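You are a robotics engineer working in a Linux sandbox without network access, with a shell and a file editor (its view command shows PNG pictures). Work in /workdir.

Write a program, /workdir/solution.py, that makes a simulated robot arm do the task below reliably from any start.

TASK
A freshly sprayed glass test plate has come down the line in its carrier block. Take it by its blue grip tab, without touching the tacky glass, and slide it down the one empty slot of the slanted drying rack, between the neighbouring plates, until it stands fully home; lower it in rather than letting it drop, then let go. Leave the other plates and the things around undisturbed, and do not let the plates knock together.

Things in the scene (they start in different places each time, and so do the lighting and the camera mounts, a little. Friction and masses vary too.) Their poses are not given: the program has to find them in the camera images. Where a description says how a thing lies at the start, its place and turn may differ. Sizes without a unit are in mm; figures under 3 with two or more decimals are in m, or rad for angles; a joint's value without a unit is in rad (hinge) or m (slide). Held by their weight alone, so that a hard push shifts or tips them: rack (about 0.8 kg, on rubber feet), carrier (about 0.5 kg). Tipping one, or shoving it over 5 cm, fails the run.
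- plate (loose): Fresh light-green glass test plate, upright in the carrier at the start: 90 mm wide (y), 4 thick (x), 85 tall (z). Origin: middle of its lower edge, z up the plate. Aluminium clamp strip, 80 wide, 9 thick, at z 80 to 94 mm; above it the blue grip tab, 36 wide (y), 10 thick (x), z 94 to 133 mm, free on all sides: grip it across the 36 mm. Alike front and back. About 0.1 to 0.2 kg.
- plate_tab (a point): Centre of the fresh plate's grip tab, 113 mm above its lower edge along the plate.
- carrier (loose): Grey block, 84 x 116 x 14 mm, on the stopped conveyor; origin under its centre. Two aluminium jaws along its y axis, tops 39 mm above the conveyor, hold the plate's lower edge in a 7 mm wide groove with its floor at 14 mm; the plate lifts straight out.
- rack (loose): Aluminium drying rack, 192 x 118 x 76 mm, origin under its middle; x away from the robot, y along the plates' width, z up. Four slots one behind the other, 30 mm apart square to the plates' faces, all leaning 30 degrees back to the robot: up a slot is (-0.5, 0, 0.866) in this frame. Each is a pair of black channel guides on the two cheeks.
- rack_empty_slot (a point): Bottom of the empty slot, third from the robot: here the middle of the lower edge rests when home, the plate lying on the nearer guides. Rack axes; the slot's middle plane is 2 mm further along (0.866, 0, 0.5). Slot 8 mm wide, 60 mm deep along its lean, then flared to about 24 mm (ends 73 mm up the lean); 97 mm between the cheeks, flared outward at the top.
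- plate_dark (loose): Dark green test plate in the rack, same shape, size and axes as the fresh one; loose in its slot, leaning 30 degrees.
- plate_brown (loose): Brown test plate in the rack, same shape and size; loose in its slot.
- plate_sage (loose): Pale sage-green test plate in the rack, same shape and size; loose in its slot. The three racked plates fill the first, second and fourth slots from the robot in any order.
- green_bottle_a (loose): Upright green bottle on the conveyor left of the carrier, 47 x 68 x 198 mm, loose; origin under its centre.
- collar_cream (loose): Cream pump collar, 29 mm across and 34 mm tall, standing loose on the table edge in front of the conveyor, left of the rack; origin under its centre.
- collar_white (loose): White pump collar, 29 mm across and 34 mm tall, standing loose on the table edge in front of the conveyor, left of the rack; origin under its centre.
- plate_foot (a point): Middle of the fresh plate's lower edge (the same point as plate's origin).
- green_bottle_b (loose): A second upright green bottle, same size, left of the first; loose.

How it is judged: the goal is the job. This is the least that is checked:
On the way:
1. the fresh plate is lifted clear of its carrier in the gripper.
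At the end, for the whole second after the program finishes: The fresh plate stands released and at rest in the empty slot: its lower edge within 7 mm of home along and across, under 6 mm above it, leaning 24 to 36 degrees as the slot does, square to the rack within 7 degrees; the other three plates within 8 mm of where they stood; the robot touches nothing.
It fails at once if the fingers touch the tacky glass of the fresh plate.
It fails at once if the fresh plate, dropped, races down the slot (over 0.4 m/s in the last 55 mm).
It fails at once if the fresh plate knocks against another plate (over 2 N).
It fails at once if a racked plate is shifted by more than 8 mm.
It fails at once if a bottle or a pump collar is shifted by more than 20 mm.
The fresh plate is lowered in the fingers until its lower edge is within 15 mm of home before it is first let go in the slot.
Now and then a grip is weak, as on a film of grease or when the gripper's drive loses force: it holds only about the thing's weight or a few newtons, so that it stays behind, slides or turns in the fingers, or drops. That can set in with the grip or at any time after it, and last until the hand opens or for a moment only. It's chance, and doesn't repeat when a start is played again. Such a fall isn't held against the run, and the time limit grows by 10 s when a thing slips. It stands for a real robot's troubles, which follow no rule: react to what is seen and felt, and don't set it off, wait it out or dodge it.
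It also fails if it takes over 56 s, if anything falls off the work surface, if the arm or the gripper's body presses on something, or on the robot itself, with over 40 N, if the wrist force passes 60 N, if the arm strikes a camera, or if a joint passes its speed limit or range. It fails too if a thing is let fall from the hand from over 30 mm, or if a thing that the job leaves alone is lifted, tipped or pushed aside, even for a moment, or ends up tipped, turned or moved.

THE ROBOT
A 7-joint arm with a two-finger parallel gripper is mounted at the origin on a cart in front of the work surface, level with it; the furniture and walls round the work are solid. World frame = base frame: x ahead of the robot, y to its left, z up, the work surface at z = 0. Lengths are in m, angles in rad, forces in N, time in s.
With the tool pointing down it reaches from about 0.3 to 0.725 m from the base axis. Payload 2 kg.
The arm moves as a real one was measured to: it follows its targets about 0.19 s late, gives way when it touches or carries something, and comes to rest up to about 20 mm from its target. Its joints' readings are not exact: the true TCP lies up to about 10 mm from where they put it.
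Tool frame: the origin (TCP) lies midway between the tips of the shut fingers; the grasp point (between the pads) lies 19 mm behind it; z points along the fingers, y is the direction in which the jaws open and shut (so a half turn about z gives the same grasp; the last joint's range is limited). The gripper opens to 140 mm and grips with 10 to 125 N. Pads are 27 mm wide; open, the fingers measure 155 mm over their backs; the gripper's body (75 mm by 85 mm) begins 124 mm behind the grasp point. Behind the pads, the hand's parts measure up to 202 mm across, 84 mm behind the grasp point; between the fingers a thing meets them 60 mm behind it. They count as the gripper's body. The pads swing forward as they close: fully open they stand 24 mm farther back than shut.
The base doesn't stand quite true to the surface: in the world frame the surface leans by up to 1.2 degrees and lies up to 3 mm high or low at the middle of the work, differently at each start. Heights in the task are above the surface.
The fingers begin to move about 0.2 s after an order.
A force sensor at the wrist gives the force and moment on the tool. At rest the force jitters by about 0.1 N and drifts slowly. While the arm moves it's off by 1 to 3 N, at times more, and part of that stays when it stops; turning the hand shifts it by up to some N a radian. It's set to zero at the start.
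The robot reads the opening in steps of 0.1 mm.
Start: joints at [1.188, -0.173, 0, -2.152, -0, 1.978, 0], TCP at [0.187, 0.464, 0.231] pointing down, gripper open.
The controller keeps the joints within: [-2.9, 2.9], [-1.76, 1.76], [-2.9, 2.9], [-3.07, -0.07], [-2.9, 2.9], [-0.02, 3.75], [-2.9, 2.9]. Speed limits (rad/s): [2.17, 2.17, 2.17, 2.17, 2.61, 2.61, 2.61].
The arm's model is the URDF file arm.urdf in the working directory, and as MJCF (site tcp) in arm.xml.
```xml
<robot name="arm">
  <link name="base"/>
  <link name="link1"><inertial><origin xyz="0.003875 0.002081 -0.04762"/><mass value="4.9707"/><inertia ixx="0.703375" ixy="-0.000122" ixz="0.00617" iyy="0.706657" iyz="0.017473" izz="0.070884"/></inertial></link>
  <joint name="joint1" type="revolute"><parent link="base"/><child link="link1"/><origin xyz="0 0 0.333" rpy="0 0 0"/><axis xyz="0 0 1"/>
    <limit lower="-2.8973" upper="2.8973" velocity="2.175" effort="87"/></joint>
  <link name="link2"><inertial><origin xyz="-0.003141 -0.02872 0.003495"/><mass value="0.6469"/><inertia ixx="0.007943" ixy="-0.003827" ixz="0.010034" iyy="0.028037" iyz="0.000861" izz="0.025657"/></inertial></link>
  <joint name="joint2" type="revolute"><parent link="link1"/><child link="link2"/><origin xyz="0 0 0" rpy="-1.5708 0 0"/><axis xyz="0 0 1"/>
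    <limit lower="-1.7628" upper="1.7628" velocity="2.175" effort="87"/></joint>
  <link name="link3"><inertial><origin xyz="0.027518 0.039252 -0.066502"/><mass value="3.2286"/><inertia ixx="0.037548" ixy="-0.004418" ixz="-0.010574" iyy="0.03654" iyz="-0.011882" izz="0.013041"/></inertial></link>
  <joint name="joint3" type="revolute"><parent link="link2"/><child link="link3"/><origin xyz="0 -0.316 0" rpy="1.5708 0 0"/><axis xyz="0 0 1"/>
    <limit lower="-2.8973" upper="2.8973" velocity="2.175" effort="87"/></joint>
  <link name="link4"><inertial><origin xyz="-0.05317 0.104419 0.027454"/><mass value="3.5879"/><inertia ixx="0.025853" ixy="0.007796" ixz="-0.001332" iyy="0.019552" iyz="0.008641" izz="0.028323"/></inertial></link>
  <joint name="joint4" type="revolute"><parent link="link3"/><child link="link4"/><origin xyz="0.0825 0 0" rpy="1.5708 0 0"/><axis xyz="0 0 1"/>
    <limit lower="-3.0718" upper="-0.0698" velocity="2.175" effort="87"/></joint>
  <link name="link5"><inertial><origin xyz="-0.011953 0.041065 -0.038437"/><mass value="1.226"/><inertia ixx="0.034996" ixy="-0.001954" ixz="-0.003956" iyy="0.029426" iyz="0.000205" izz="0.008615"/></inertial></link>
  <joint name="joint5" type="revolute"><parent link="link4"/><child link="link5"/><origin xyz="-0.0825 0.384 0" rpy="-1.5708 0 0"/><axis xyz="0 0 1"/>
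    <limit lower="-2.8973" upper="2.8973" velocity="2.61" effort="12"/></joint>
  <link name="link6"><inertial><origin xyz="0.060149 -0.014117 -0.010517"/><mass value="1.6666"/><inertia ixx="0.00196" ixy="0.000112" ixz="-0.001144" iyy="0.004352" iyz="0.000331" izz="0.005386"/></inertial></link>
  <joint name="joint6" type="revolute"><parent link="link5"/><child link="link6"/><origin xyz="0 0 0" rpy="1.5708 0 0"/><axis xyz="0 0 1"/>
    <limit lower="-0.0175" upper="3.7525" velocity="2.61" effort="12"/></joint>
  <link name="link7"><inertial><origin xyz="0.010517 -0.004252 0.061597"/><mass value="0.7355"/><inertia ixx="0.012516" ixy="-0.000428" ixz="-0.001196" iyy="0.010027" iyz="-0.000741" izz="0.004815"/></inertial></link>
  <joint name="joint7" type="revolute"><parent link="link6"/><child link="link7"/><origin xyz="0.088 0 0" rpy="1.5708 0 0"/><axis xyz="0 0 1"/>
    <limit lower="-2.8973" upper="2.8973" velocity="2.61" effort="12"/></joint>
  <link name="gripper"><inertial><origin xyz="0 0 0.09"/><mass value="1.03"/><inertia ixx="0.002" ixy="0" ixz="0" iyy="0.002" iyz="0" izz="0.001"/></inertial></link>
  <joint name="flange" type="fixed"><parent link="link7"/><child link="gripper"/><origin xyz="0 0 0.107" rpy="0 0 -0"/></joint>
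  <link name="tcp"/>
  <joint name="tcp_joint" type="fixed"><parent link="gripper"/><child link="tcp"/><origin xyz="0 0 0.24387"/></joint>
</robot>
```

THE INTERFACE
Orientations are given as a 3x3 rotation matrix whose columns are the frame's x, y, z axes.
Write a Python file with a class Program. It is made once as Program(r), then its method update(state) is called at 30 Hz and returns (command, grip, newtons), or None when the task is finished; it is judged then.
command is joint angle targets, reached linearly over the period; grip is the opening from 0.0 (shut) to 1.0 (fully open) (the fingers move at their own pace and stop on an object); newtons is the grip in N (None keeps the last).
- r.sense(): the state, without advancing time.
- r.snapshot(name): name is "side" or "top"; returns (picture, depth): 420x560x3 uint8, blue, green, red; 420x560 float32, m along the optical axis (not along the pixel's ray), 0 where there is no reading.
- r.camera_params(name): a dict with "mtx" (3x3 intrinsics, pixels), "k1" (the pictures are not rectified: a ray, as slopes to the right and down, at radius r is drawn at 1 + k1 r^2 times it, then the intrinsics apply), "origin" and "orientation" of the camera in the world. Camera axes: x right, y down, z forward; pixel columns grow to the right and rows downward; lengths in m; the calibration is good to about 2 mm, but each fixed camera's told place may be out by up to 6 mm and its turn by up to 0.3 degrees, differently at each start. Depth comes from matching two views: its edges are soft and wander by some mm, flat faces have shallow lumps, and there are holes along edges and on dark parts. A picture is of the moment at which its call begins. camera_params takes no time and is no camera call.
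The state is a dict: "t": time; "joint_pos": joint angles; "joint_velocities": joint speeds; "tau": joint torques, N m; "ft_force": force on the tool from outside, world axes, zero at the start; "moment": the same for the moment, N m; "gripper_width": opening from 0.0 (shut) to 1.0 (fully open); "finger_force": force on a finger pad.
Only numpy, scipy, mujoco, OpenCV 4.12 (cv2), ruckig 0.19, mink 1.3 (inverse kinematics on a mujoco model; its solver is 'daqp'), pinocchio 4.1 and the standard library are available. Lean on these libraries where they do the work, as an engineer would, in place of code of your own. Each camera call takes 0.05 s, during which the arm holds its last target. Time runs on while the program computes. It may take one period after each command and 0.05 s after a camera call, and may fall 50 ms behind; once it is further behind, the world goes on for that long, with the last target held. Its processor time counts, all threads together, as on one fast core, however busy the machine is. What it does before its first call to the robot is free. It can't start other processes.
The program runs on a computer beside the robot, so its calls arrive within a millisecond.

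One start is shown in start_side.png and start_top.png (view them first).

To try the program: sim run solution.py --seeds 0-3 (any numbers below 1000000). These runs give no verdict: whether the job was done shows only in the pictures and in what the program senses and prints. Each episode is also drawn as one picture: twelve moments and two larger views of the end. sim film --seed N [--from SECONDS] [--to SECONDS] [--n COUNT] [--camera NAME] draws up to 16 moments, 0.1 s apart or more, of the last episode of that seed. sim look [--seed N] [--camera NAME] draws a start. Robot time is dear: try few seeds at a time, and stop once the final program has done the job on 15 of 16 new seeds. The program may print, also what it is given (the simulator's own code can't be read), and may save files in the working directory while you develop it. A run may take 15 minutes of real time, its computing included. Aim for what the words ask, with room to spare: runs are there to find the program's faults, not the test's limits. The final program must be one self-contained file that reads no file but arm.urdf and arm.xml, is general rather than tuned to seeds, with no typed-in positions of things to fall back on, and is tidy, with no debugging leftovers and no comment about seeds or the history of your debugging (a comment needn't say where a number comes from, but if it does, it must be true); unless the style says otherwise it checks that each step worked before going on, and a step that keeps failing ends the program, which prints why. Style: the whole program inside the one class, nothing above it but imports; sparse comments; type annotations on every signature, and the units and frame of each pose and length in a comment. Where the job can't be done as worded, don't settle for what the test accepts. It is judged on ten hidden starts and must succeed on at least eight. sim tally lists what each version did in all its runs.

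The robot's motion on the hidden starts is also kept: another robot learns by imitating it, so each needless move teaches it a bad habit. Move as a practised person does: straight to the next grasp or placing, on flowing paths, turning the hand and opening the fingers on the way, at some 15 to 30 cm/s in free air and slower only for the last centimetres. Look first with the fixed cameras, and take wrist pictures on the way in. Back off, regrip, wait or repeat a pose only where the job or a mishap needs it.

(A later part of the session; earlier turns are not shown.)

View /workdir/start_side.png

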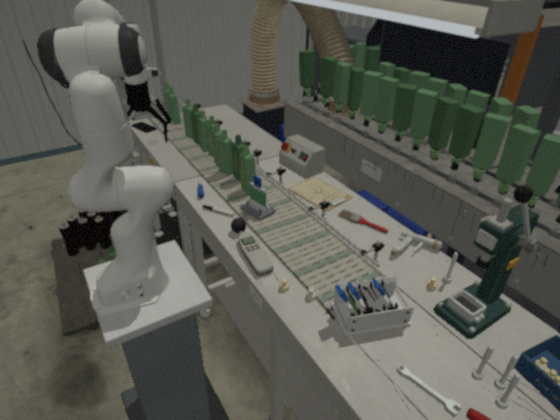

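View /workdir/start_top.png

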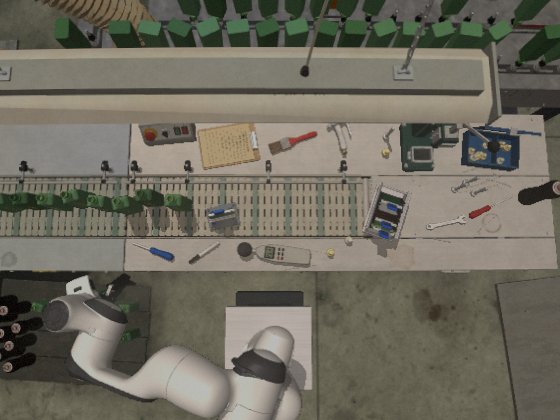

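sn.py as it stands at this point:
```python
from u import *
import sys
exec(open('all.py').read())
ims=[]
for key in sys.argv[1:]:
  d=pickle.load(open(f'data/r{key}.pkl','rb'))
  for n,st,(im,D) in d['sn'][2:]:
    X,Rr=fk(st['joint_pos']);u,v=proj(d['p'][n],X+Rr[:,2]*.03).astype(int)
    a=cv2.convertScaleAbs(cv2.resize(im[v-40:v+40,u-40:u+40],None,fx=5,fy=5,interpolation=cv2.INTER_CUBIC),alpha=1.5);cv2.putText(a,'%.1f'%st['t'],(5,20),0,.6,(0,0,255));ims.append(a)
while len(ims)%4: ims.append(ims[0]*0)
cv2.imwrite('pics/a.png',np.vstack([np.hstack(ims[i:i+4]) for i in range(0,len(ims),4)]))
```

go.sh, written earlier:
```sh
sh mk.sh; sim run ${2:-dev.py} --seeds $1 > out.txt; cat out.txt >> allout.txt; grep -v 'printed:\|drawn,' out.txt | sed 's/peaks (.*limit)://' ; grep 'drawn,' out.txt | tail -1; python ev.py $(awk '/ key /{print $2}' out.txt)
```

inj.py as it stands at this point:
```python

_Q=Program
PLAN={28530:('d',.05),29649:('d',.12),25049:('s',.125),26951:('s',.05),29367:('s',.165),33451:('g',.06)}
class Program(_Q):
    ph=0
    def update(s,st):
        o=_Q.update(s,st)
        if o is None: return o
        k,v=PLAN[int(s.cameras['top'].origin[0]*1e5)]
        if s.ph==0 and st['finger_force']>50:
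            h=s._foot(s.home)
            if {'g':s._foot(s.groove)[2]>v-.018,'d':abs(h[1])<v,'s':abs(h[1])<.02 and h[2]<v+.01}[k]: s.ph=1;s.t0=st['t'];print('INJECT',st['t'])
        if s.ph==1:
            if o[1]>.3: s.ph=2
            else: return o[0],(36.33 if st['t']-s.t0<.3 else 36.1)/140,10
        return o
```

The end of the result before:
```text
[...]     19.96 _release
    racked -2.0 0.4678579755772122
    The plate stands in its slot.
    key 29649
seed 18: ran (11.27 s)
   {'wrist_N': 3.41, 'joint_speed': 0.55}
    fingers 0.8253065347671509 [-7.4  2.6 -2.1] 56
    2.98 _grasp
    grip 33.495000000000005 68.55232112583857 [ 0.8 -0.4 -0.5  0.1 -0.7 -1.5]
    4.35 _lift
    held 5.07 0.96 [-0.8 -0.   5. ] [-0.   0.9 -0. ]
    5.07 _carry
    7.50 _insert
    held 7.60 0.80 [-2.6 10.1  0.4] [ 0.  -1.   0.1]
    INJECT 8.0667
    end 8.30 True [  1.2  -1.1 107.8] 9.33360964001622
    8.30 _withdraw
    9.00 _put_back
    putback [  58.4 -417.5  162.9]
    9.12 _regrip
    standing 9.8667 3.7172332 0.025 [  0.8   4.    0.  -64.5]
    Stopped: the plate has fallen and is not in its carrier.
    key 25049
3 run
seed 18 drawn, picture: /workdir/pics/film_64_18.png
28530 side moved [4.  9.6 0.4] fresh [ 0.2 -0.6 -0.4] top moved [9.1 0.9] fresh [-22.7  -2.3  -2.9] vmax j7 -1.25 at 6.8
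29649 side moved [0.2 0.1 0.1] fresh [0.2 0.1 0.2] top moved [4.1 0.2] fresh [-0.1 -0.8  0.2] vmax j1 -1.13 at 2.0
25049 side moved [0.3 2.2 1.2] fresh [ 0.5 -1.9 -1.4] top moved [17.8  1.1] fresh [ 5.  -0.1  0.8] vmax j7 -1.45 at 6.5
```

```bash
cd /workdir; python sn.py 28530 25049
```

View /workdir/pics/a.png

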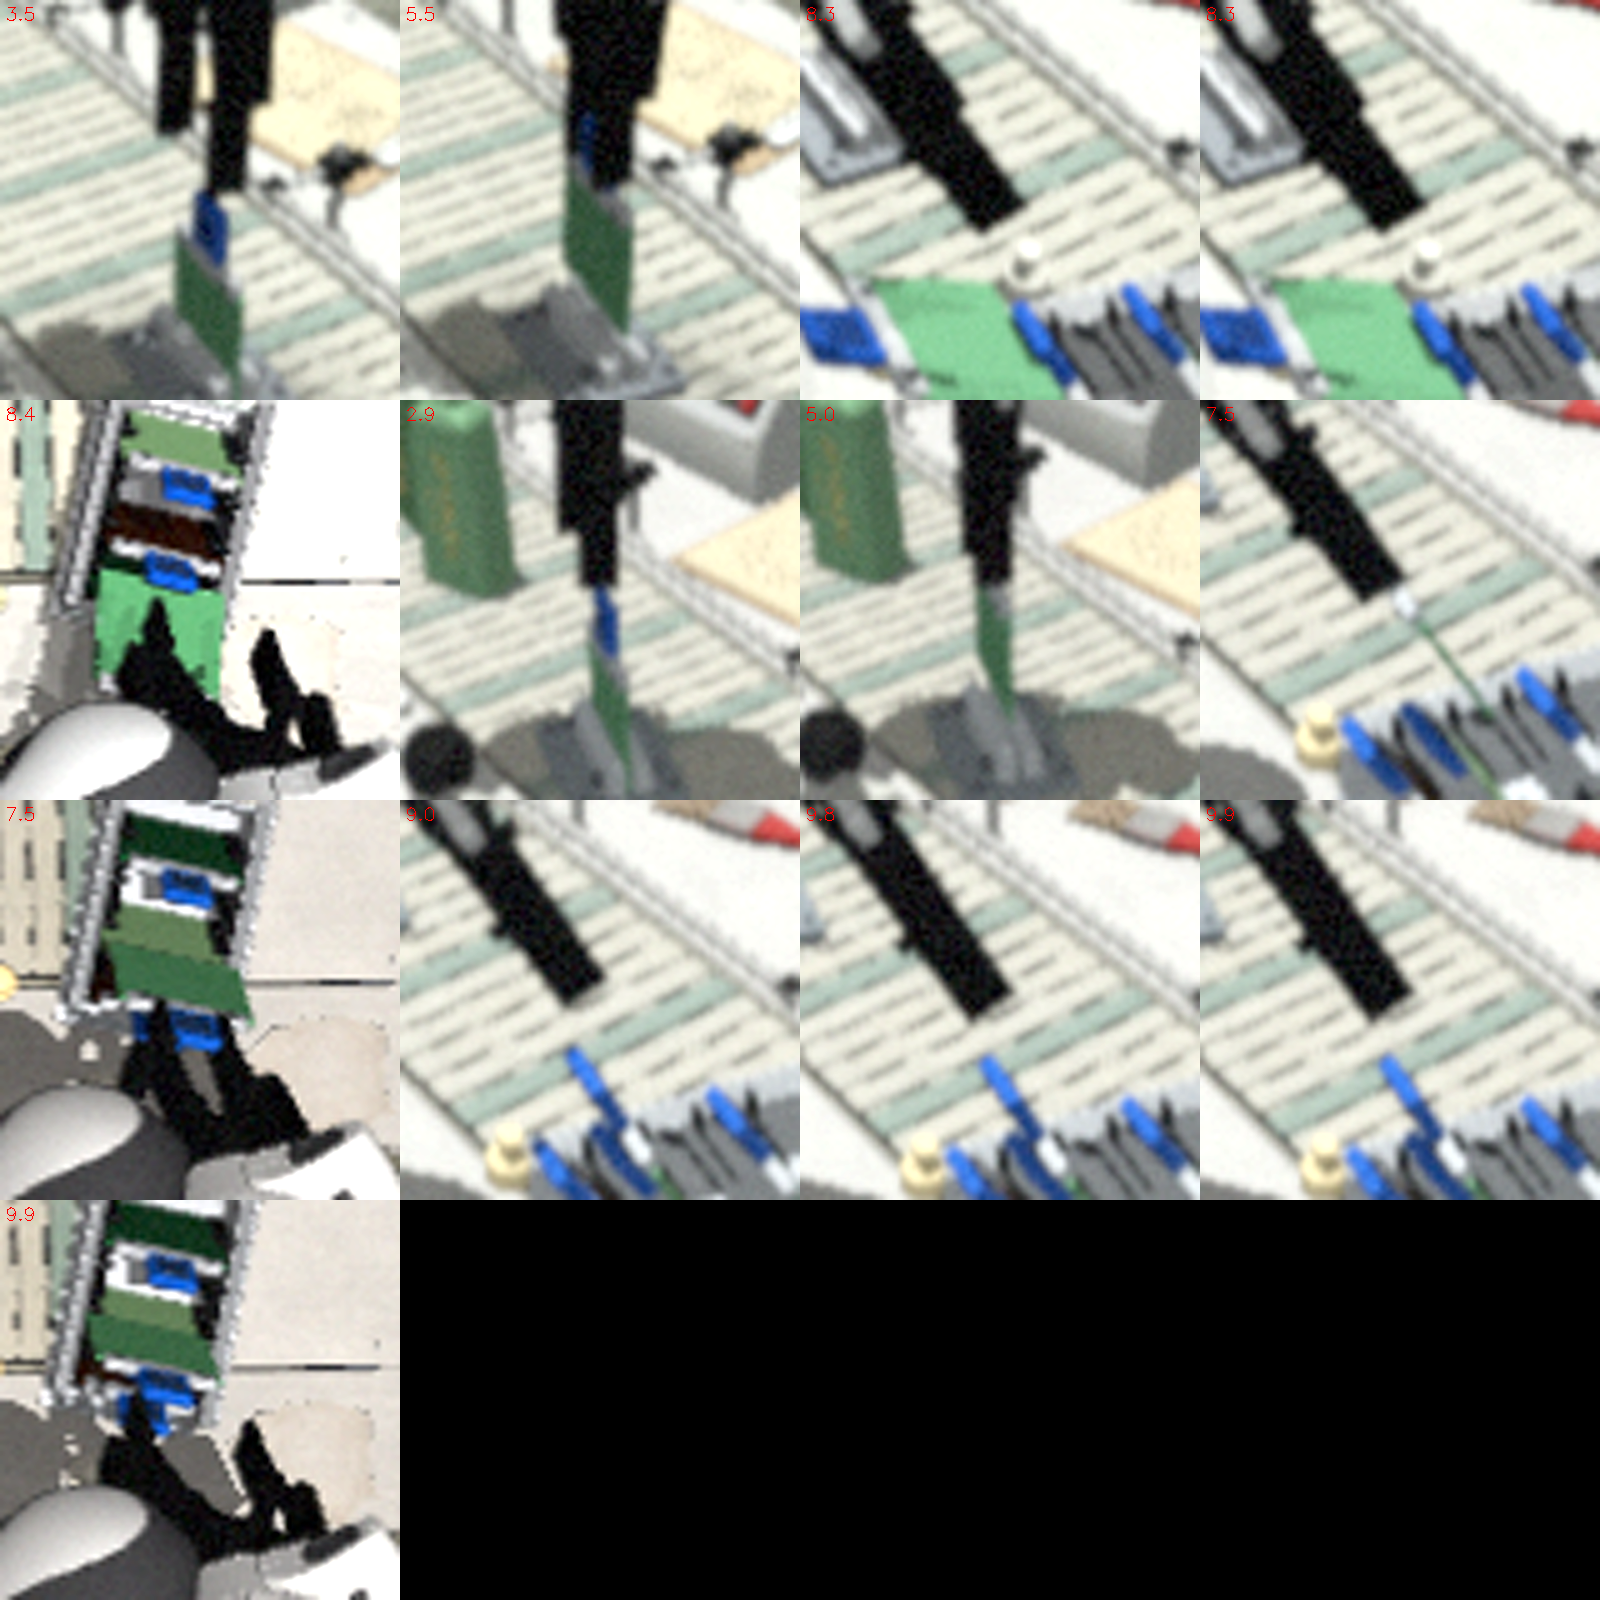

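```bash
cd /workdir; sed -i "s#(36.33 if st\['t'\]-s.t0<.3 else 36.1)#(36.42 if .1<st['t']-s.t0<.2 else 35.9)#" inj.py; cat dev.py inj.py > devinj.py; sh go.sh 16-18 devinj.py| grep -v '_reach\|cheeks'; sed -n 1,400p solution.py; awk 'length>120' solution.py; wc -l solution.py
```

```text
seed 16: ran (9.77 s, 0.12 s of it while the program computed)
   {'wrist_N': 2.66, 'joint_speed': 0.49}
    fingers 0.7424855828285217 [-3.9  2.5 -3.3] 124
    3.57 _grasp
    grip 33.18 68.55227632680908 [ 1.1 -0.8 -0.   0.3 -1.6  0.1]
    4.93 _lift
    held 5.65 0.96 [-1.5  0.   1.1] [-0.  -0.1  0. ]
    5.65 _carry
    INJECT 7.0833
    7.32 _check_slip
    7.62 _regrip
    standing 8.3667 1.1085552 0.0 [   2.6    0.2    0.  -135. ]
    Stopped: the plate has fallen and is not in its carrier.
    key 28530
seed 17: ran (22.99 s, 0.07 s of it while the program computed)
   {'wrist_N': 2.58, 'joint_speed': 0.52}
    fingers 0.7539644837379456 [-7.1  7.3 -4.3] 123
    3.39 _grasp
    grip 33.285 68.56174079468474 [ 1.2 -0.8  0.   0.4 -1.8 -0. ]
    4.76 _lift
    held 5.51 0.98 [-0.8 -0.   0.9] [0.  0.3 0.1]
    5.51 _carry
    INJECT 6.7083
    6.94 _check_slip
    7.24 _put_back
    held 7.29 0.88 [ 1.4 -0.   2.4] [-0.   5.9 -0. ]
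    held 9.68 0.97 [-2.1 -0.   1.1] [-0.   1.2 -0. ]
    putback [1.6 0.6 2.5]
    standing 11.9583 22.329369 0.0 [-0.7  1.9  0.  32.1]
    11.96 _regrip
    standing 12.7083 22.09514 0.0 [-0.7  1.2 -0.  16.4]
    12.71 _grasp
    grip 33.39 68.71516376326326 [ 0.9 -0.9 -1.2 -4.6 -0.3 -2.5]
    13.78 _lift
    held 14.49 0.97 [-1.8 -0.   2.7] [-0.  -0.8 -0. ]
    14.49 _carry
    16.46 _insert
    held 16.56 0.84 [-3.1  5.6  4.8] [ 0.  -1.2 -0.2]
    end 20.02 False [ 3.2 -0.4  4.8] 69.04217680130387
    20.02 _release
    racked -2.0 0.45958793253040936
    The plate stands in its slot.
    key 29649
seed 18: ran (25.97 s, 0.08 s of it while the program computed)
   {'wrist_N': 3.45, 'joint_speed': 0.55}
    fingers 0.8219624757766724 [-6.8  3.6 -2.6] 55
    3.07 _grasp
    grip 33.495000000000005 68.43769055252778 [ 0.8 -0.5 -0.4  0.1 -0.8 -1.1]
    4.43 _lift
    held 5.15 0.95 [0.1 0.  3.6] [-0.  1. -0.]
    5.15 _carry
    7.58 _insert
    held 7.68 0.77 [-1.8  8.9  1.3] [-0.1 -0.8  0. ]
    INJECT 8.15
    end 8.38 True [  1.2  -1.1 108.6] 17.755728934366743
    8.38 _withdraw
    9.08 _put_back
    held 9.13 0.81 [ 2.1 -0.  10.2] [ 0.   5.5 -0. ]
    held 11.98 0.94 [-1.2 -0.   5. ] [-0.   2.6 -0. ]
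    putback [0.2 0.4 4.2]
    standing 14.1 22.40232 0.0 [-0.1  3.7  0.   9.6]
    14.10 _regrip
    standing 14.85 22.438305 0.0 [-0.2  3.6  0.   4.7]
    14.85 _grasp
    grip 33.495000000000005 68.43628395348787 [ 1.3 -0.4 -1.5 -1.2 -1.6 -1.5]
    15.92 _lift
    held 16.63 0.95 [-1.5  0.   5.3] [ 0.   0.4 -0. ]
    16.63 _carry
    19.17 _insert
    held 19.27 0.82 [0.4 0.9 1.4] [-0.1 -0.6 -0.1]
    end 23.00 False [ 3.1 -0.5  3.2] 68.93842489400413
    23.00 _release
    racked -2.0 0.3974680660564364
    The plate stands in its slot.
    key 25049
3 run
seed 18 drawn, picture: /workdir/pics/film_67_18.png
28530 side moved [7.6 3.1 1.7] fresh [ 2.  -2.2 -0.9] top moved [2.5 1.2] fresh [-0.1  0.  -0. ] vmax j7 -1.25 at 6.8
29649 side moved [0.2 0.2 0. ] fresh [0.  0.5 0.5] top moved [3.4 0.2] fresh [-0.1 -0.7  0.1] vmax j1 -1.13 at 2.0
25049 side moved [2.5 0.1 0.1] fresh [ 0.  -0.2 -0.2] top moved [2.5 0.5] fresh [ 0.2 -0.4  0.1] vmax j7 -1.45 at 6.6
from collections import Counter
from types import SimpleNamespace
from typing import Any, Callable, Generator, Iterator, Optional, Sequence

import cv2
import mujoco
import numpy as np
from scipy.spatial.transform import Rotation


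class Program:
    """Takes the fresh plate out of its carrier and lowers it into the rack's empty slot.

    Units are m, rad, N and s. A pose is a 4x4 matrix. "World" is the base frame as the joint
    readings give it; "as seen" is the world as one camera's calibration gives it, which differs
    by several mm. So the hand and the held plate are measured by the camera that saw their target.
    """

    CAMERAS = ("side", "top")

    # Boxes as (low corner, high corner), m, plate frame.
    GLASS = ((-0.002, -0.045, 0.0), (0.002, 0.045, 0.085))
    STRIP = ((-0.0045, -0.040, 0.080), (0.0045, 0.040, 0.094))
    TAB = ((-0.005, -0.018, 0.094), (0.005, 0.018, 0.133))
    BARE_GLASS = ((-0.002, -0.045, 0.0), (0.002, 0.045, 0.080))

    LEAN = np.radians(30)
    SLOT_PITCH = 0.030 / np.cos(LEAN)  # m along the rack's x
    SLOT_FLOOR = 0.010  # m above the surface
    SLOT_DEPTH = 0.060  # m along the lean, below the flare
    SLOT_PLAY = 0.004  # m across the slot
    GROOVE_FLOOR = 0.014  # m above the surface
    GROOVE_DEPTH = 0.025  # m
    GROOVE_HIDES = 0.020  # m of the glass, from the cameras

    # The TCP when gripping (m, plate frame): above the strip, and away from the closer neighbour in the rack.
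    GRIP_POINT = (-0.003, 0.0, 0.103)
    ENTRY = 0.155  # m up the slot, where the lower edge is clear of the neighbours' tabs
    CLEAR = 0.190  # m up the slot, where it is so even if it has slipped
    MOUTH = 0.075  # m up the slot, just above the flare
    # Heights of the lower edge above its seat (m) and the speeds of lowering there (m/s).
    SLOT_PACE = ((0.009, 0.028, 0.045, 0.058, 0.082, 0.115), (0.01, 0.055, 0.055, 0.04, 0.04, 0.11))
    GROOVE_PACE = ((0.004, 0.015, 0.024), (0.015, 0.04, 0.025))
    TRAVEL_HEIGHT = 0.235  # m, world z of the TCP, over the bottles
    SLIP_SPREAD = (0.01, 0.0003, 0.02, 0.003, 0.3, 0.003)  # m and rad, plate axes: how it can move between the pads

    STROKE = 0.140  # m
    OPENING = 0.066  # m, round the tab
    GRIP_FORCE = 70.0  # N
    LEVER = 0.345  # m from the wrist sensor to the held plate's lower edge

    # The arm's response, checked against logged moves: a delayed spring and damper at the joints
    # (N m/rad, N m s/rad) and at the flange (N/m, N s/m, then as the joints), with dry friction (N m).
    PERIOD = 1 / 30
    DELAY = 0.095
    JOINT_SPRING = np.diag([40.0, 30, 50, 25, 35, 25, 10])
    JOINT_DAMPER = np.diag([4.0, 6, 5, 5, 3, 2, 1])
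    FLANGE_SPRING = np.diag([400.0, 400, 400, 15, 15, 15])
    FLANGE_DAMPER = np.diag([37.0, 37, 37, 2, 2, 2])
    FRICTION = np.array([0.78, 0.7, 0.8, 0.8, 0.82, 0.62, 0.36])
    SAG = np.array([0.0, -1.2, 0.3, 1.7, 0.12, 0.4, 0.02])
    TRIM_RATE = 2.0  # 1/s, integral action on what that model misses
    SWIVEL = 0.18  # rad of joint 3 per rad swung to the right; keeps clear of a singular posture at the rack

    # Share of a move done, as polynomials in the share of its time.
    SMOOTH = (6, -15, 10, 0, 0, 0)
    BRAKING = (-1, 2, 0)

    def __init__(self, r: Any) -> None:
        cv2.setNumThreads(1)
        self.model = mujoco.MjModel.from_xml_path("arm.xml")
        self.data = mujoco.MjData(self.model)
        self.robot = r
        self.cameras = {name: self._camera(name) for name in self.CAMERAS}
        self.state = r.sense()
        self.joints = np.array(self.state["joint_pos"])
        self.speeds = np.zeros(7)
        self.trim = np.zeros(7)
        self.trim_rate = self.TRIM_RATE
        self.history = [(self.state["t"] - self.PERIOD, self.joints)]
        self.states = [self.state]
        self.origin = self._tcp(self.joints)  # TCP pose, world, to which the running moves add
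        self.goal = self.origin.copy()  # TCP pose, world, once they have ended
        self.moves = []
        self.start_bearing = np.arctan2(self.origin[1, 3], self.origin[0, 3])
        self.opening = self.STROKE  # m
        self.hold = self._square_hold()  # plate pose, tool frame
        self.dipped = False  # whether the grip has weakened since the plate was last measured
        self.entry = self.ENTRY
        self.job = self._job()

    def update(self, state: dict) -> Optional[tuple]:
        self.state = state
        self.states = self.states[-14:] + [state]
        self.dipped = self.dipped or self._weak()
        try:
            next(self.job)
        except StopIteration:
            return None
        except RuntimeError as reason:
            print(f"Stopped: {reason}.")
            return None
        return self._servo(), self.opening / self.STROKE, self.GRIP_FORCE

    # ---- the job: each step runs over many periods and returns the step that follows ----

    def _job(self) -> Iterator[None]:
        self._survey()
        step, tries = self._reach, Counter()
        while step:
            tries[step] += 1
            if tries[step] > 4:
                raise RuntimeError(f"the step '{step.__name__.strip('_')}' keeps failing")
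            step = yield from step()

    def _survey(self) -> None:
        self.scene = {name: self._look(name) for name in self.CAMERAS}
        self.surface = {name: self._surface(view) for name, view in self.scene.items()}
        plate, slot = self._spot(self.scene["top"])
        stand = self._locate(self.scene, plate, self._pose((0, 0, self.GROOVE_FLOOR)), self._carried_parts)
        leaning = self._pose((0, 0, self.SLOT_FLOOR), (0, -self.LEAN, 0))
        self.seen_home = self._square_to_cheeks(self._locate(self.scene, slot, leaning, self._racked_parts))
        # Plate poses, world: upright in the carrier, where it is to be gripped, and at home in the slot.
        self.groove = self.plate = self._between(*stand.values())
        self.home = self._between(*self.seen_home.values())
        self.to_side = stand["side"] @ np.linalg.inv(self.groove)  # world to as seen, near the carrier
        for name, view in self.scene.items():
            window = self._window(view, [self._corners(stand[name], self.GLASS)], 3)
            view.green[window] *= self._outline(view, window, [self._corners(stand[name], self.GLASS)]) < 0.02

    def _reach(self) -> Generator:
        """Passes over the bottles and, coming down to the tab, corrects the aim by the fingers as seen."""
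        over = self._hand_for(self.plate, 0.05)
        high = over.copy()
        high[2, 3] = self.TRAVEL_HEIGHT
        yield from self._wait(0.65 * self._go(high, 0.18, 1.0))
        self.opening = self.OPENING
        yield from self._wait(self._go(over, 0.1, 1.3) - 0.3)
        for _ in range(4):
            shift = self._see_fingers()
            if shift is not None:
                self.groove = self.plate = self._pose(-shift) @ self.groove
                self.home = self._pose(-shift / 2) @ self.home
                self.to_side = self.to_side @ self._pose(shift)
                self._go(self._hand_for(self.plate, 0.05), 0.05, 0.5)
                return self._grasp
            yield from self._wait(0.15)
        raise RuntimeError("cannot see the fingers above the tab")

    def _grasp(self) -> Generator:
        self.hold, self.entry = self._square_hold(), self.ENTRY
        descent = self._go(self._hand_for(self.plate), 0.055, 0.6)
        if (yield from self._wait(descent - 0.15, self._pushed(self.plate, 7))):
            self._brake(0.05)
            yield from self._wait(self._go(self._hand_for(self.plate, 0.05), 0.08, 0.5))
            return self._regrip
        return self._lift if (yield from self._close()) else self._regrip

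    def _regrip(self) -> Generator:
        """Lets go of the plate in the carrier and finds it again."""
        self.opening = self.OPENING
        yield from self._wait(0.7)
        plate = self._see_standing()
        if plate is None:
            raise RuntimeError("the plate has fallen and is not in its carrier")
        self.plate, self.hold = plate, self._square_hold()
        if self._foot(plate)[2] > 0.025:
            yield from self._wait(self._go(self._hand_for(plate, 0.05), 0.12, 0.6) - 0.2)
        return self._grasp

    def _lift(self) -> Generator:
        self._go(self._hand_for(self.plate, 0.04), 0.05, 0.8)
        if (yield from self._wait(0.4, self._slipped)):
            return self._check_slip
        self._go(self._hand_for(self.plate, 0.16), 0.11, 1.0)
        if (yield from self._wait(0.25, self._slipped)):
            return self._check_slip
        slip = self._see_held({"side": self.to_side}, self.SLIP_SPREAD)
        if slip is not None and self._usable(self.hold @ self._slip(slip)):
            return self._carry
        yield from self._wait(self._brake(0.3))
        return self._put_back

    def _carry(self) -> Generator:
        """Swings to the rack, tilting on the way, and turns into the line of the slot."""
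        low = 0.16 - self._foot(self.groove, self.goal)[2]
        if low > 0.005:
            self._go(self._pose((0, 0, low)) @ self.goal, 0.11, 0.6)
        if (yield from self._wait(self._go(self._in_slot(self.entry + 0.025), 0.17, 1.0) - 0.6, self._slipped)):
            return self._check_slip
        if (yield from self._wait(self._go(self._in_slot(self.entry), 0.1, 0.9) - 0.3, self._slipped)):
            return self._check_slip
        return self._insert

    def _insert(self) -> Generator:
        """Lines the plate up with the slot as both cameras see them, and lowers it until it is felt to stand."""
        self.dipped = self._weak()
        to_seen = {name: seen @ np.linalg.inv(self.home) for name, seen in self.seen_home.items()}
        off = self._see_held(to_seen, (0.01, 0.008, 0.015, 0.005, 0.2, 0.012))
        if off is None or abs(off[:3]).max() > 0.025 or off[2] < -0.016:
            return self._withdraw
        hold = self.hold @ self._slip(np.r_[0, 0, 0, off[3:]])
        if self.dipped or not self._usable(hold):
            return self._withdraw
        self.hold, self.home = hold, self.home @ self._pose(-off[:3])
        height = max(self._foot(self.home, self.goal)[2], self.MOUTH + 0.012)
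        lining_up = self._go(self._in_slot(height), 0.03, 0.6 + 3 * abs(off[4]))
        yield from self._wait(lining_up - (0.7 if height > 0.14 else 0.0))

        yield from self._lower(self.home, self.SLOT_PACE,
                               lambda: self._empty() or self.dipped and self._foot(self.home)[2] > self.MOUTH)
        height = self._foot(self.home)[2]
        if self._empty() or height < 0.012:
            return self._release
        if self.dipped and height < self.MOUTH:
            # It slid in the fingers, so it may have reached the bottom ahead of them.
            standing = self._see_racked()
            if self._weak() or standing is not None and standing < 0.008:
                return self._release
        if self._weak():
            return self._withdraw
        height = max(self._foot(self.home, self.goal)[2], self.MOUTH + 0.025)
        yield from self._wait(self._go(self._in_slot(height), 0.06, 0.3))
        return self._insert

    def _release(self) -> Generator:
        self._go(self._tcp(self.state["joint_pos"]), 0.02, 0.35)
        self.opening = self.OPENING
        if not (yield from self._wait(1.5, lambda: self.state["gripper_width"] * self.STROKE > 0.05)):
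            raise RuntimeError("the fingers do not open")
        away = self._pose(0.09 * self.home[:3, 2]) @ self.goal
        yield from self._wait(self._go(away, 0.085, 1.0) + self.DELAY)
        standing = self._see_racked()
        if standing is None or standing > 0.007:
            raise RuntimeError("the plate is out of the hand but is not seen at home in its slot")
        print("The plate stands in its slot.")

    def _withdraw(self) -> Generator:
        """Draws the plate up the slot's line until it could swing clear of its neighbours."""
        yield from self._wait(self._go(self._in_slot(self.CLEAR), 0.1, 0.6) - 0.2)
        return self._put_back

    def _check_slip(self) -> Generator:
        """Stops on a slip; carries on only if the grip is firm again and the plate is on its way."""
        yield from self._wait(self._brake(0.3))
        if self._empty():
            return self._regrip
        self.dipped = self._weak()
        if self.dipped or self._foot(self.groove)[2] < 0.05:
            return self._put_back
        self.entry = self.CLEAR
        return self._carry

    def _put_back(self) -> Generator:
        """Stands the plate in the carrier again, for a fresh grip."""
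        above = self.GROOVE_DEPTH + 0.012
        foot = self._foot(self.groove)
        if foot[2] > above + 0.02:
            self._update_hold(turn_only=True)
            if np.linalg.norm(foot[:2]) > 0.05:
                travel = self._go(self._hand_for(self.groove, max(foot[2], 0.08)), 0.15, 1.0)
                yield from self._wait(0.6 * travel, self._empty)
            yield from self._wait(self._go(self._hand_for(self.groove, above + 0.02), 0.09, 0.8), self._empty)
        for miss in (0.0, 0.002, -0.002, 0.004, -0.004):
            if miss:
                yield from self._wait(self._go(self._pose((0, 0, 0.02)) @ self.goal, 0.05, 0.5))
            if not self._empty() and (miss or self._foot(self.groove)[2] > self.GROOVE_DEPTH - 0.002):
                self._update_hold()
                if miss or self._foot(self.groove)[2] > self.GROOVE_DEPTH - 0.005:
                    aim = self._hand_for(self.groove @ self._pose((miss, 0, 0)), above)
                    yield from self._wait(self._go(aim, 0.04, 0.6), self._empty)
            yield from self._lower(self.groove, self.GROOVE_PACE, self._empty)
            if self._empty() or self._see_standing() is not None:
                return self._regrip
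        raise RuntimeError("cannot stand the slipped plate in its carrier")

    # ---- the hand and the plate in it ----

    def _close(self) -> Generator[None, None, bool]:
        """Closes on the tab, gently for the last millimetres; True if the grip is firm."""
        for self.opening in np.linspace(0.056, 0.030, 9):
            yield
        self.opening, self.trim_rate = 0.0, 0.0
        yield from self._wait(0.3)
        self.trim_rate, self.dipped = self.TRIM_RATE, False
        return not self._weak() and self.state["gripper_width"] * self.STROKE < 0.04

    def _recent(self, reading: str, periods: int) -> np.ndarray:
        return np.mean([state[reading] for state in self.states[-periods:]], axis=0)

    def _empty(self) -> bool:
        return self.state["gripper_width"] * self.STROKE < 0.025 or self._recent("finger_force", 4) < 0.2

    def _weak(self) -> bool:
        return self._empty() or self.state["finger_force"] < 0.8 * self.GRIP_FORCE

    def _slipped(self) -> bool:
        return self.dipped

    def _pushed(self, frame: np.ndarray, limit: float) -> Callable[[], bool]:
        """A test for whether the force along a frame's z axis (world) has grown by limit N from now."""
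        before = self._recent("ft_force", 15)
        return lambda: (self._recent("ft_force", 2) - before) @ frame[:3, 2] > limit

    def _lower(self, seat: np.ndarray, pace: tuple, abort: Callable[[], bool]) -> Iterator[None]:
        """Slides the plate down to a seat (plate pose, world) until it is felt to stand or to be blocked.

        The hand slows when resisted, and gives way to what the guides do to the lower edge.
        """
        up, speed, blocked = seat[:3, 2], 0.0, 0.0
        free_force, free_moment = self._recent("ft_force", 15), self._recent("moment", 6)
        while not abort() and blocked < 1.0:
            height = self._foot(seat, self.goal)[2]
            if height > self.MOUTH + 0.008:
                free_force, free_moment = self._recent("ft_force", 15), self._recent("moment", 6)
            push = (self._recent("ft_force", 2) - free_force) @ up
            if push > 7 or push > 2.8 and height < 0.010 or height < -0.012:
                break
            moment = self.state["moment"] - free_moment
            sideways, twist = np.cross(up, moment) / self.LEVER, moment @ up
            drift = 0.004 * np.clip(sideways - np.clip(sideways, -0.5, 0.5), -2, 2)
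            spin = 0.4 * np.clip(twist - np.clip(twist, -0.05, 0.05), -0.2, 0.2)
            wanted = np.interp(height, *pace) * np.clip((4 - push) / 2, 0, 1)
            speed = min(wanted, speed + 0.3 * self.PERIOD)
            blocked += self.PERIOD * (push > 3.5)
            self._nudge((drift - speed * up) * self.PERIOD, spin * up * self.PERIOD)
            yield
        self._brake(0.2)

    def _update_hold(self, turn_only: bool = False) -> None:
        """Measures how the plate sits in the fingers; its shift can be trusted only near the carrier."""
        slip = self._see_held({"side": self.to_side}, self.SLIP_SPREAD)
        if slip is not None:
            self.hold = self.hold @ self._slip(np.r_[0, 0, 0, slip[3:]] if turn_only else slip)

    def _square_hold(self) -> np.ndarray:
        """Pose of the plate in the tool frame when it is gripped as intended."""
        return np.linalg.inv(self._pose(self.GRIP_POINT, (np.pi, 0, 0)))

    def _slip(self, slip: np.ndarray) -> np.ndarray:
        """Pose of the plate in its former frame after a shift (m) and a turn (rad) about the pads' contact."""
        contact = np.array([0, 0, 0.117])
        return self._pose(contact + slip[:3], slip[3:]) @ self._pose(-contact)

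    def _usable(self, hold: np.ndarray) -> bool:
        """Whether a plate so held (pose, tool frame) is secure and leaves the fingers room in the rack."""
        moved = np.linalg.inv(self._square_hold()) @ hold
        tab = np.mean(self.TAB, axis=0)
        shift = self._apply(moved, tab) - tab
        return abs(shift[0]) < 0.0075 and shift[2] > -0.016 and abs(moved[0, 2]) < 0.16

    def _hand_for(self, plate: np.ndarray, raised: float = 0.0) -> np.ndarray:
        """TCP pose (world) that holds the plate at a pose (world), raised by some m along itself."""
        return plate @ self._pose((0, 0, raised)) @ np.linalg.inv(self.hold)

    def _in_slot(self, raised: float) -> np.ndarray:
        """TCP pose (world) that holds the plate in the slot's middle plane, raised m from home."""
        return self._hand_for(self.home @ self._pose((self.SLOT_PLAY / 2, 0, 0)), raised)

    def _foot(self, frame: np.ndarray, hand: Optional[np.ndarray] = None) -> np.ndarray:
        """Middle of the held plate's lower edge (m) in a frame (world), for the present or a given TCP pose (world)."""
        hand = self._tcp(self.state["joint_pos"]) if hand is None else hand
        return (np.linalg.inv(frame) @ hand @ self.hold)[:3, 3]

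    # ---- motion ----

    def _tcp(self, joints: np.ndarray) -> np.ndarray:
        """TCP pose, world."""
        self.data.qpos[:] = joints
        mujoco.mj_fwdPosition(self.model, self.data)
        pose = np.eye(4)
        pose[:3, :3], pose[:3, 3] = self.data.site_xmat[0].reshape(3, 3), self.data.site_xpos[0]
        return pose

    @staticmethod
    def _gap(start: np.ndarray, end: np.ndarray) -> np.ndarray:
        """Shift (m) and turn (rad) from one pose to another, in their parent's axes."""
        return np.r_[end[:3, 3] - start[:3, 3], Rotation.from_matrix(end[:3, :3] @ start[:3, :3].T).as_rotvec()]

    def _now(self) -> float:
        return self.robot.sense()["t"]

    def _reference(self, time: float) -> np.ndarray:
        """Planned TCP pose, world: the sum of the moves, which blend where they overlap."""
        pose = self.origin.copy()
        for start, duration, gap, profile in self.moves:
            part = gap * np.polyval(profile, min(max((time - start) / duration, 0.0), 1.0))
            pose[:3, 3] += part[:3]
            pose[:3, :3] = cv2.Rodrigues(part[3:])[0] @ pose[:3, :3]
        return pose

    def _go(self, goal: np.ndarray, speed: float, least: float) -> float:
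        """Starts a move to a TCP pose (world) at a mean speed (m/s); returns its time (s), least or more."""
        gap = self._gap(self.goal, goal)
        duration = max(np.linalg.norm(gap[:3]) / speed, np.linalg.norm(gap[3:]) / 0.7, least)
        self.moves.append((self._now() - self.PERIOD, duration, gap, self.SMOOTH))
        self.goal = goal.copy()
        return duration

    def _nudge(self, shift: np.ndarray, turn: np.ndarray) -> None:
            return (self._outline(view, window, [f + shift + x @ across for f in fingers]) - dark[window]).ravel() / 0.15
        starts = [np.array([0, 0, raised, lean]) for raised in (0, self.GROOVE_DEPTH) for lean in np.linspace(-0.1, 0.1, 5)]
781 solution.py
```

```bash
cd /workdir; mkdir -p lk; for s in $(seq 100 147); do f=$(sim look --seed $s --camera side | awk '{print $2}'); mv $f lk/$s.png; done; python - <<'E'
import cv2,numpy as np
ims=[]
for s in range(100,148):
    a=cv2.convertScaleAbs(cv2.resize(cv2.imread(f'lk/{s}.png')[110:280,180:350],(200,200)),alpha=1.4);cv2.putText(a,str(s),(2,14),0,.5,(0,0,255));ims.append(a)
cv2.imwrite('pics/a.png',np.vstack([np.hstack(ims[i:i+8]) for i in range(0,48,8)]))
E
```

View /workdir/pics/a.png

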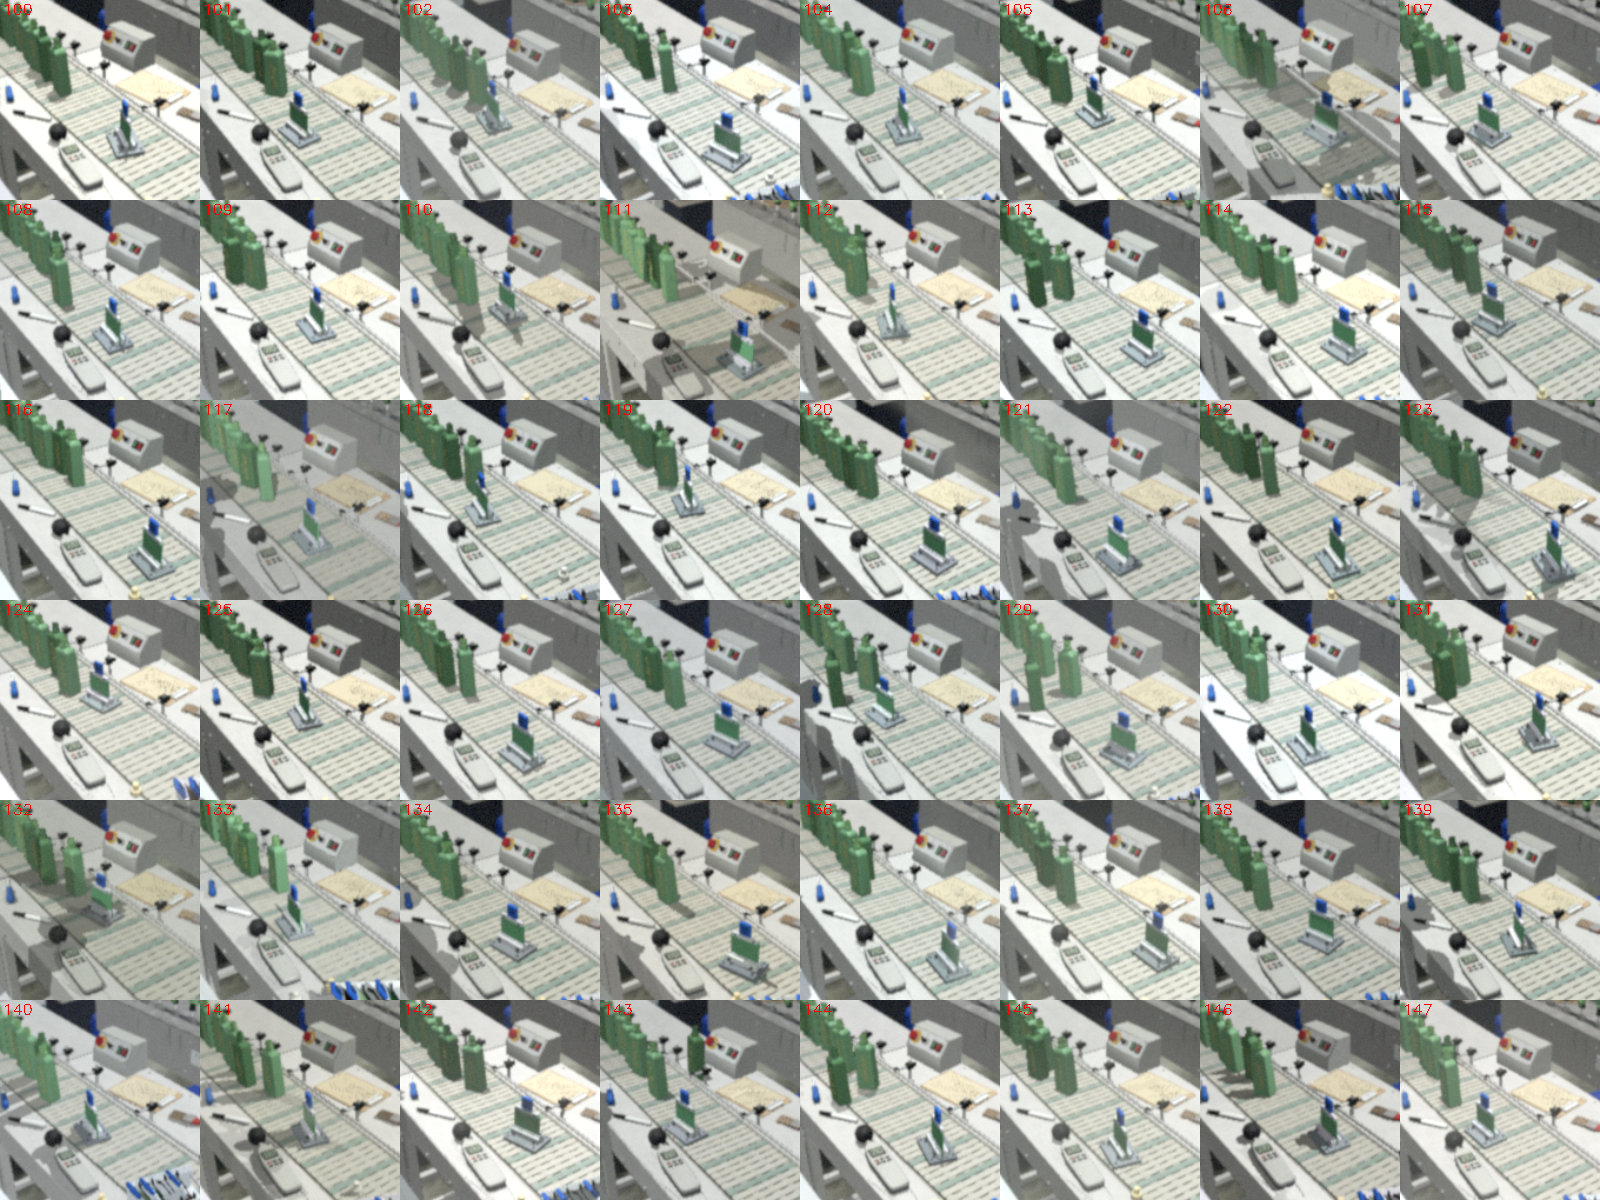

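```bash
cd /workdir; python - <<'E'
def sub(f,*pairs):
    s=open(f).read()
    for a,b in pairs:
        assert a in s,a
        s=s.replace(a,b)
    open(f,'w').write(s)
sub('job.py',('''        if (yield from self._wait(0.25, self._slipped)):
            return self._check_slip
        slip = self._see_held({"side": self.to_side}, self.SLIP_SPREAD)
        if slip is not None and self._usable(self.hold @ self._slip(slip)):
            return self._carry
        yield from self._wait(self._brake(0.3))
        return self._put_back
''','''        return self._check_slip if (yield from self._wait(0.25, self._slipped)) else self._carry
'''),
('''    def _lift(self) -> Generator:
''','''    def _lift(self) -> Generator:
        """Draws the plate straight out of the groove, feeling that the grip stays firm."""
'''),
('''        self.dipped = self._weak()
        to_seen''','''        self.dipped, was_weak = False, self._weak()
        to_seen'''),
("if self.dipped or not self._usable(hold):","if not self._usable(hold):"),
('''        yield from self._lower(self.home, self.SLOT_PACE,
                               lambda: self._empty() or self.dipped and self._foot(self.home)[2] > self.MOUTH)
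''','''        def aim_lost() -> bool:
            return self._empty() or self.dipped and not was_weak and self._foot(self.home)[2] > self.MOUTH

        yield from self._lower(self.home, self.SLOT_PACE, aim_lost)
'''),
('''        if self._empty() or height < 0.012:
            return self._release
        if self.dipped and height < self.MOUTH:
            # It slid in the fingers, so it may have reached the bottom ahead of them.
            standing = self._see_racked()
            if self._weak() or standing is not None and standing < 0.008:
                return self._release
        if self._weak():
            return self._withdraw
''','''        # A plate that has slid in the fingers reaches the bottom ahead of them.
        if self._empty() or height < (0.035 if self.dipped else 0.012):
            return self._release
'''),
('''        if not self._usable(hold):
            return self._withdraw''','''        if abs(hold[0, 2]) > np.sin(self.MOST_TURN):
            return self._withdraw'''),
('''        self.dipped = self._weak()
        if self.dipped or self._foot(self.groove)[2] < 0.05:
            return self._put_back
        self.entry = self.CLEAR
''','''        if self._weak() or self._foot(self.groove)[2] < 0.05:
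            return self._put_back
        self.dipped, self.entry = False, self.CLEAR
'''),
('''        for name, view in self.scene.items():
            window''','''        for name, view in self.scene.items():  # without the fresh plate, these serve as backgrounds
            window'''),
('''        for self.opening in np.linspace(0.056, 0.030, 9):
''','''        for opening in np.linspace(0.056, 0.030, 9):  # m
            self.opening = opening
'''),
("0.004, -0.004):\n","0.004, -0.004):  # m across the groove\n"),
("self.GROOVE_DEPTH + 0.012\n","self.GROOVE_DEPTH + 0.012  # m over the groove's floor\n"),
("self._foot(self.groove, self.goal)[2]\n","self._foot(self.groove, self.goal)[2]  # m short of the carrying height\n"))
s=open('job.py').read();a=s.index("    def _usable");b=s.index("    def _hand_for");open('job.py','w').write(s[:a]+s[b:])
sub('head.py',("0.235","0.245"),("    SLIP_SPREAD","    MOST_TURN = 0.16  # rad of the plate in the fingers that still leaves them room in the rack\n    SLIP_SPREAD"),
('''        self.state = state
''','''        jolted = abs(state["finger_force"] - self.state["finger_force"]) > 2.5
        self.state = state
'''),("self.dipped or self._weak()","self.dipped or jolted or self._weak()"),("self.entry = self.ENTRY\n","self.entry = self.ENTRY  # m up the slot, where the carry ends\n"))
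sub('vis2.py',('''            return (self._outline(view, window, [f + shift + x @ across for f in fingers]) - dark[window]).ravel() / 0.15
''','''            cover = self._outline(view, window, [f + shift + x @ across for f in fingers])
            return (cover - dark[window]).ravel() / 0.15
'''),("lean]) for raised in (0, self.GROOVE_DEPTH) for","lean])\n                  for raised in (0, self.GROOVE_DEPTH) for"))
E
sh go.sh 118 | grep -v '_reach\|_grasp\|_lift\|_release'; grep -q Traceback out.txt || sh go.sh 102,106,111,117,128,132,136 | grep -v '_reach\|_grasp\|_lift\|_release'
```

```text
seed 118: ran (15.55 s, 0.07 s of it while the program computed)
   {'wrist_N': 2.97, 'joint_speed': 0.6}
    cheeks -1.0
    fingers 0.8509672284126282 [-5.4 -2.2  0.1] 96
    grip 33.6 68.26703523511242 [ 1.  -0.9 -0.4  0.6 -0.9 -2.3]
    4.85 _carry
    5.25 _check_slip
    5.55 _carry
    8.65 _insert
    held 8.75 0.89 [ 0.8  7.5 -1.9] [ 0.1 -0.6 -1.8]
    end 12.58 False [ 2.8 -0.3  3.2] 73.43909472227097
    racked 0.0 0.4081766380074034
    The plate stands in its slot.
    key 29443
1 run
seed 118 drawn, picture: /workdir/pics/film_68_118.png
29443 side moved [2.6 0.6 0.1] fresh [-0.  -0.1 -0.1] top moved [1.2 0.2] fresh [-0.5 -0.1 -0. ] vmax j7 -1.48 at 7.3
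seed 102: ran (15.38 s, 0.07 s of it while the program computed)
   {'wrist_N': 2.2, 'joint_speed': 0.41}
    cheeks 0.0
    fingers 0.8541683554649353 [-4.5 -1.  -4.2] 145
    grip 33.285 68.51031873418833 [ 0.7  0.1 -0.4  0.7 -0.9 -0.7]
    4.92 _carry
    8.52 _insert
    held 8.62 0.95 [0.7 6.2 3.6] [-0.   0.2 -0.3]
    end 12.42 False [ 4.5 -0.9  3.7] 68.98435973460437
    racked 0.0 0.3807905253469407
    The plate stands in its slot.
    key 31160
seed 106: ran (20.77 s, 0.12 s of it while the program computed)
   {'wrist_N': 3.92, 'joint_speed': 0.45}
    cheeks -1.6
    fingers 0.7963943481445312 [-4.1  3.6 -5.2] 82
    grip 33.39 68.52985434902209 [ 1.1 -1.  -0.1  0.6 -1.8 -0.3]
    4.93 _check_slip
    5.23 _put_back
    putback [ 0.3 -0.8 -5.8]
    standing 6.15 26.657803 0.0 [ 2.3  2.4 -0.  -3.5]
    6.15 _regrip
    standing 6.9333 26.86857 0.0 [ 0.6 -0.9 -0.1 18.7]
    grip 33.6 68.7317457050085 [-0.5  1.8 -2.4  0.2  3.7 -4.3]
    8.10 _check_slip
    8.40 _put_back
    putback [ 0.6  0.4 -0.4]
    standing 8.8833 27.061937 0.0 [2.4 4.2 0.  8.8]
    8.88 _regrip
    standing 9.6333 27.520716 0.0 [  3.1   2.    0.  -25.8]
    grip 33.495000000000005 68.60399208962917 [ 0.6 -1.9 -0.5 -0.1 -4.3  4.4]
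    11.40 _carry
    13.53 _insert
    held 13.63 0.95 [-2.8  3.4 -1. ] [-0.3  1.7 -1.2]
    end 17.80 False [ 3.8 -0.7 -1.8] 68.92137056216598
    racked 0.0 0.39890010636862405
    The plate stands in its slot.
    key 25307
seed 111: ran (14.42 s)
   {'wrist_N': 2.55, 'joint_speed': 0.49}
    cheeks -1.4
    fingers 0.7854973673820496 [-1.5  1.1  1.9] 129
    grip 33.285 68.5288699818193 [ 1.1 -0.3 -0.2  0.5 -1.4  1.4]
    5.58 _carry
    7.65 _insert
    held 7.75 0.87 [2.5 3.7 2.5] [ 0.  -0.6  0.1]
    end 11.45 False [ 2.5 -0.3  2.1] 68.8985876404331
    racked 0.0 0.45654616514777063
    The plate stands in its slot.
    key 31601
seed 117: ran (14.96 s, 0.11 s of it while the program computed)
   {'wrist_N': 2.78, 'joint_speed': 0.47}
    cheeks 0.0
    fingers 0.8182838559150696 [-3.8  6.5 -5.2] 163
    grip 33.074999999999996 68.58843495690962 [ 1.1 -0.5 -0.   0.5 -1.8  0.5]
    5.33 _carry
    7.83 _insert
    held 7.92 0.92 [-1.7  5.6 -1.4] [-0.1  0.1  0.6]
    end 11.99 False [ 4.3 -1.   0.6] 68.99995166313602
    racked 0.0 0.39594138140160573
    The plate stands in its slot.
    key 31523
seed 128: ran (15.26 s, 0.07 s of it while the program computed)
   {'wrist_N': 2.55, 'joint_speed': 0.46}
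    cheeks -1.2
    fingers 0.7817710041999817 [-8.4 -0.5 -1.5] 51
    grip 33.495000000000005 68.48852403146566 [ 1.  -0.4 -0.4  0.4 -1.  -2.4]
    4.79 _carry
    8.59 _insert
    held 8.69 0.82 [1.3 7.5 2.3] [-0.   0.2 -0.3]
    end 12.29 False [ 2.6 -0.5  3.2] 68.93725167242792
    racked 0.0 0.4344322922242455
    The plate stands in its slot.
    key 30978
seed 132: ran (15.52 s, 0.13 s of it while the program computed)
   {'wrist_N': 2.65, 'joint_speed': 0.46}
    cheeks -0.8
    fingers 0.8428167104721069 [-6.1  3.4 -0.7] 77
    grip 33.39 68.62449658568949 [ 0.9 -0.  -0.1  0.8 -1.4 -0.6]
    5.08 _carry
    8.72 _insert
    held 8.82 0.93 [1.7 6.2 0.7] [-0.2  0.1  0.1]
    end 12.55 False [ 2.2 -0.2  1.6] 69.0817075650416
    racked 0.0 0.552534698087834
    The plate stands in its slot.
    key 29144
seed 136: ran (14.35 s)
   {'wrist_N': 2.17, 'joint_speed': 0.5}
    cheeks -1.2
    fingers 0.7328552603721619 [1.7 8.7 0.6] 117
    grip 33.39 68.60555633611511 [ 0.7 -1.4 -0.3  0.6 -1.3 -0.5]
    5.65 _carry
    7.52 _insert
    held 7.62 0.96 [-1.6  7.9  3.2] [-0.3  0.6 -0. ]
    end 11.38 False [ 4.  -1.   3.6] 68.81341871805489
    racked 0.0 0.3894584498741057
    The plate stands in its slot.
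    key 30519
7 run
seed 136 drawn, picture: /workdir/pics/film_75_136.png
31160 side moved [2.1 0.7 0.2] fresh [-0.2 -0.2 -0.2] top moved [4.2 0.6] fresh [ 0.3 -0.9  0.3] vmax j1 -0.88 at 1.5
25307 side moved [0.1 1.3 1.3] fresh [ 0.2 -1.1 -1.1] top moved [0.2 1.5] fresh [ 0.  -1.1  0.2] vmax j1 -0.98 at 1.9
31601 side moved [0.1 0.  0.2] fresh [-0.  -0.7 -0.6] top moved [2.1 0.7] fresh [ 0.2 -0.9  0.2] vmax j1 -1.06 at 2.0
31523 side moved [0.7 1.1 0.1] fresh [ 0.1 -1.1 -1. ] top moved [2.6 0.6] fresh [ 0.1 -2.4  0.5] vmax j1 -1.02 at 1.8
30978 side moved [1.5 1.1 0.7] fresh [ 0.5 -2.  -1.3] top moved [1.6 0.7] fresh [ 0.3 -0.3  0.1] vmax j1 -1.00 at 6.7
29144 side moved [0.2 0.2 0.1] fresh [ 0.9 -1.4 -0.6] top moved [3.3 0.4] fresh [ 0.3  0.2 -0. ] vmax j1 -1.00 at 7.0
30519 side moved [0.1 0.2 0.2] fresh [-0.  -0.1 -0.1] top moved [3.5 0.4] fresh [ 0.3 -0.5  0.2] vmax j1 -1.08 at 2.0
```

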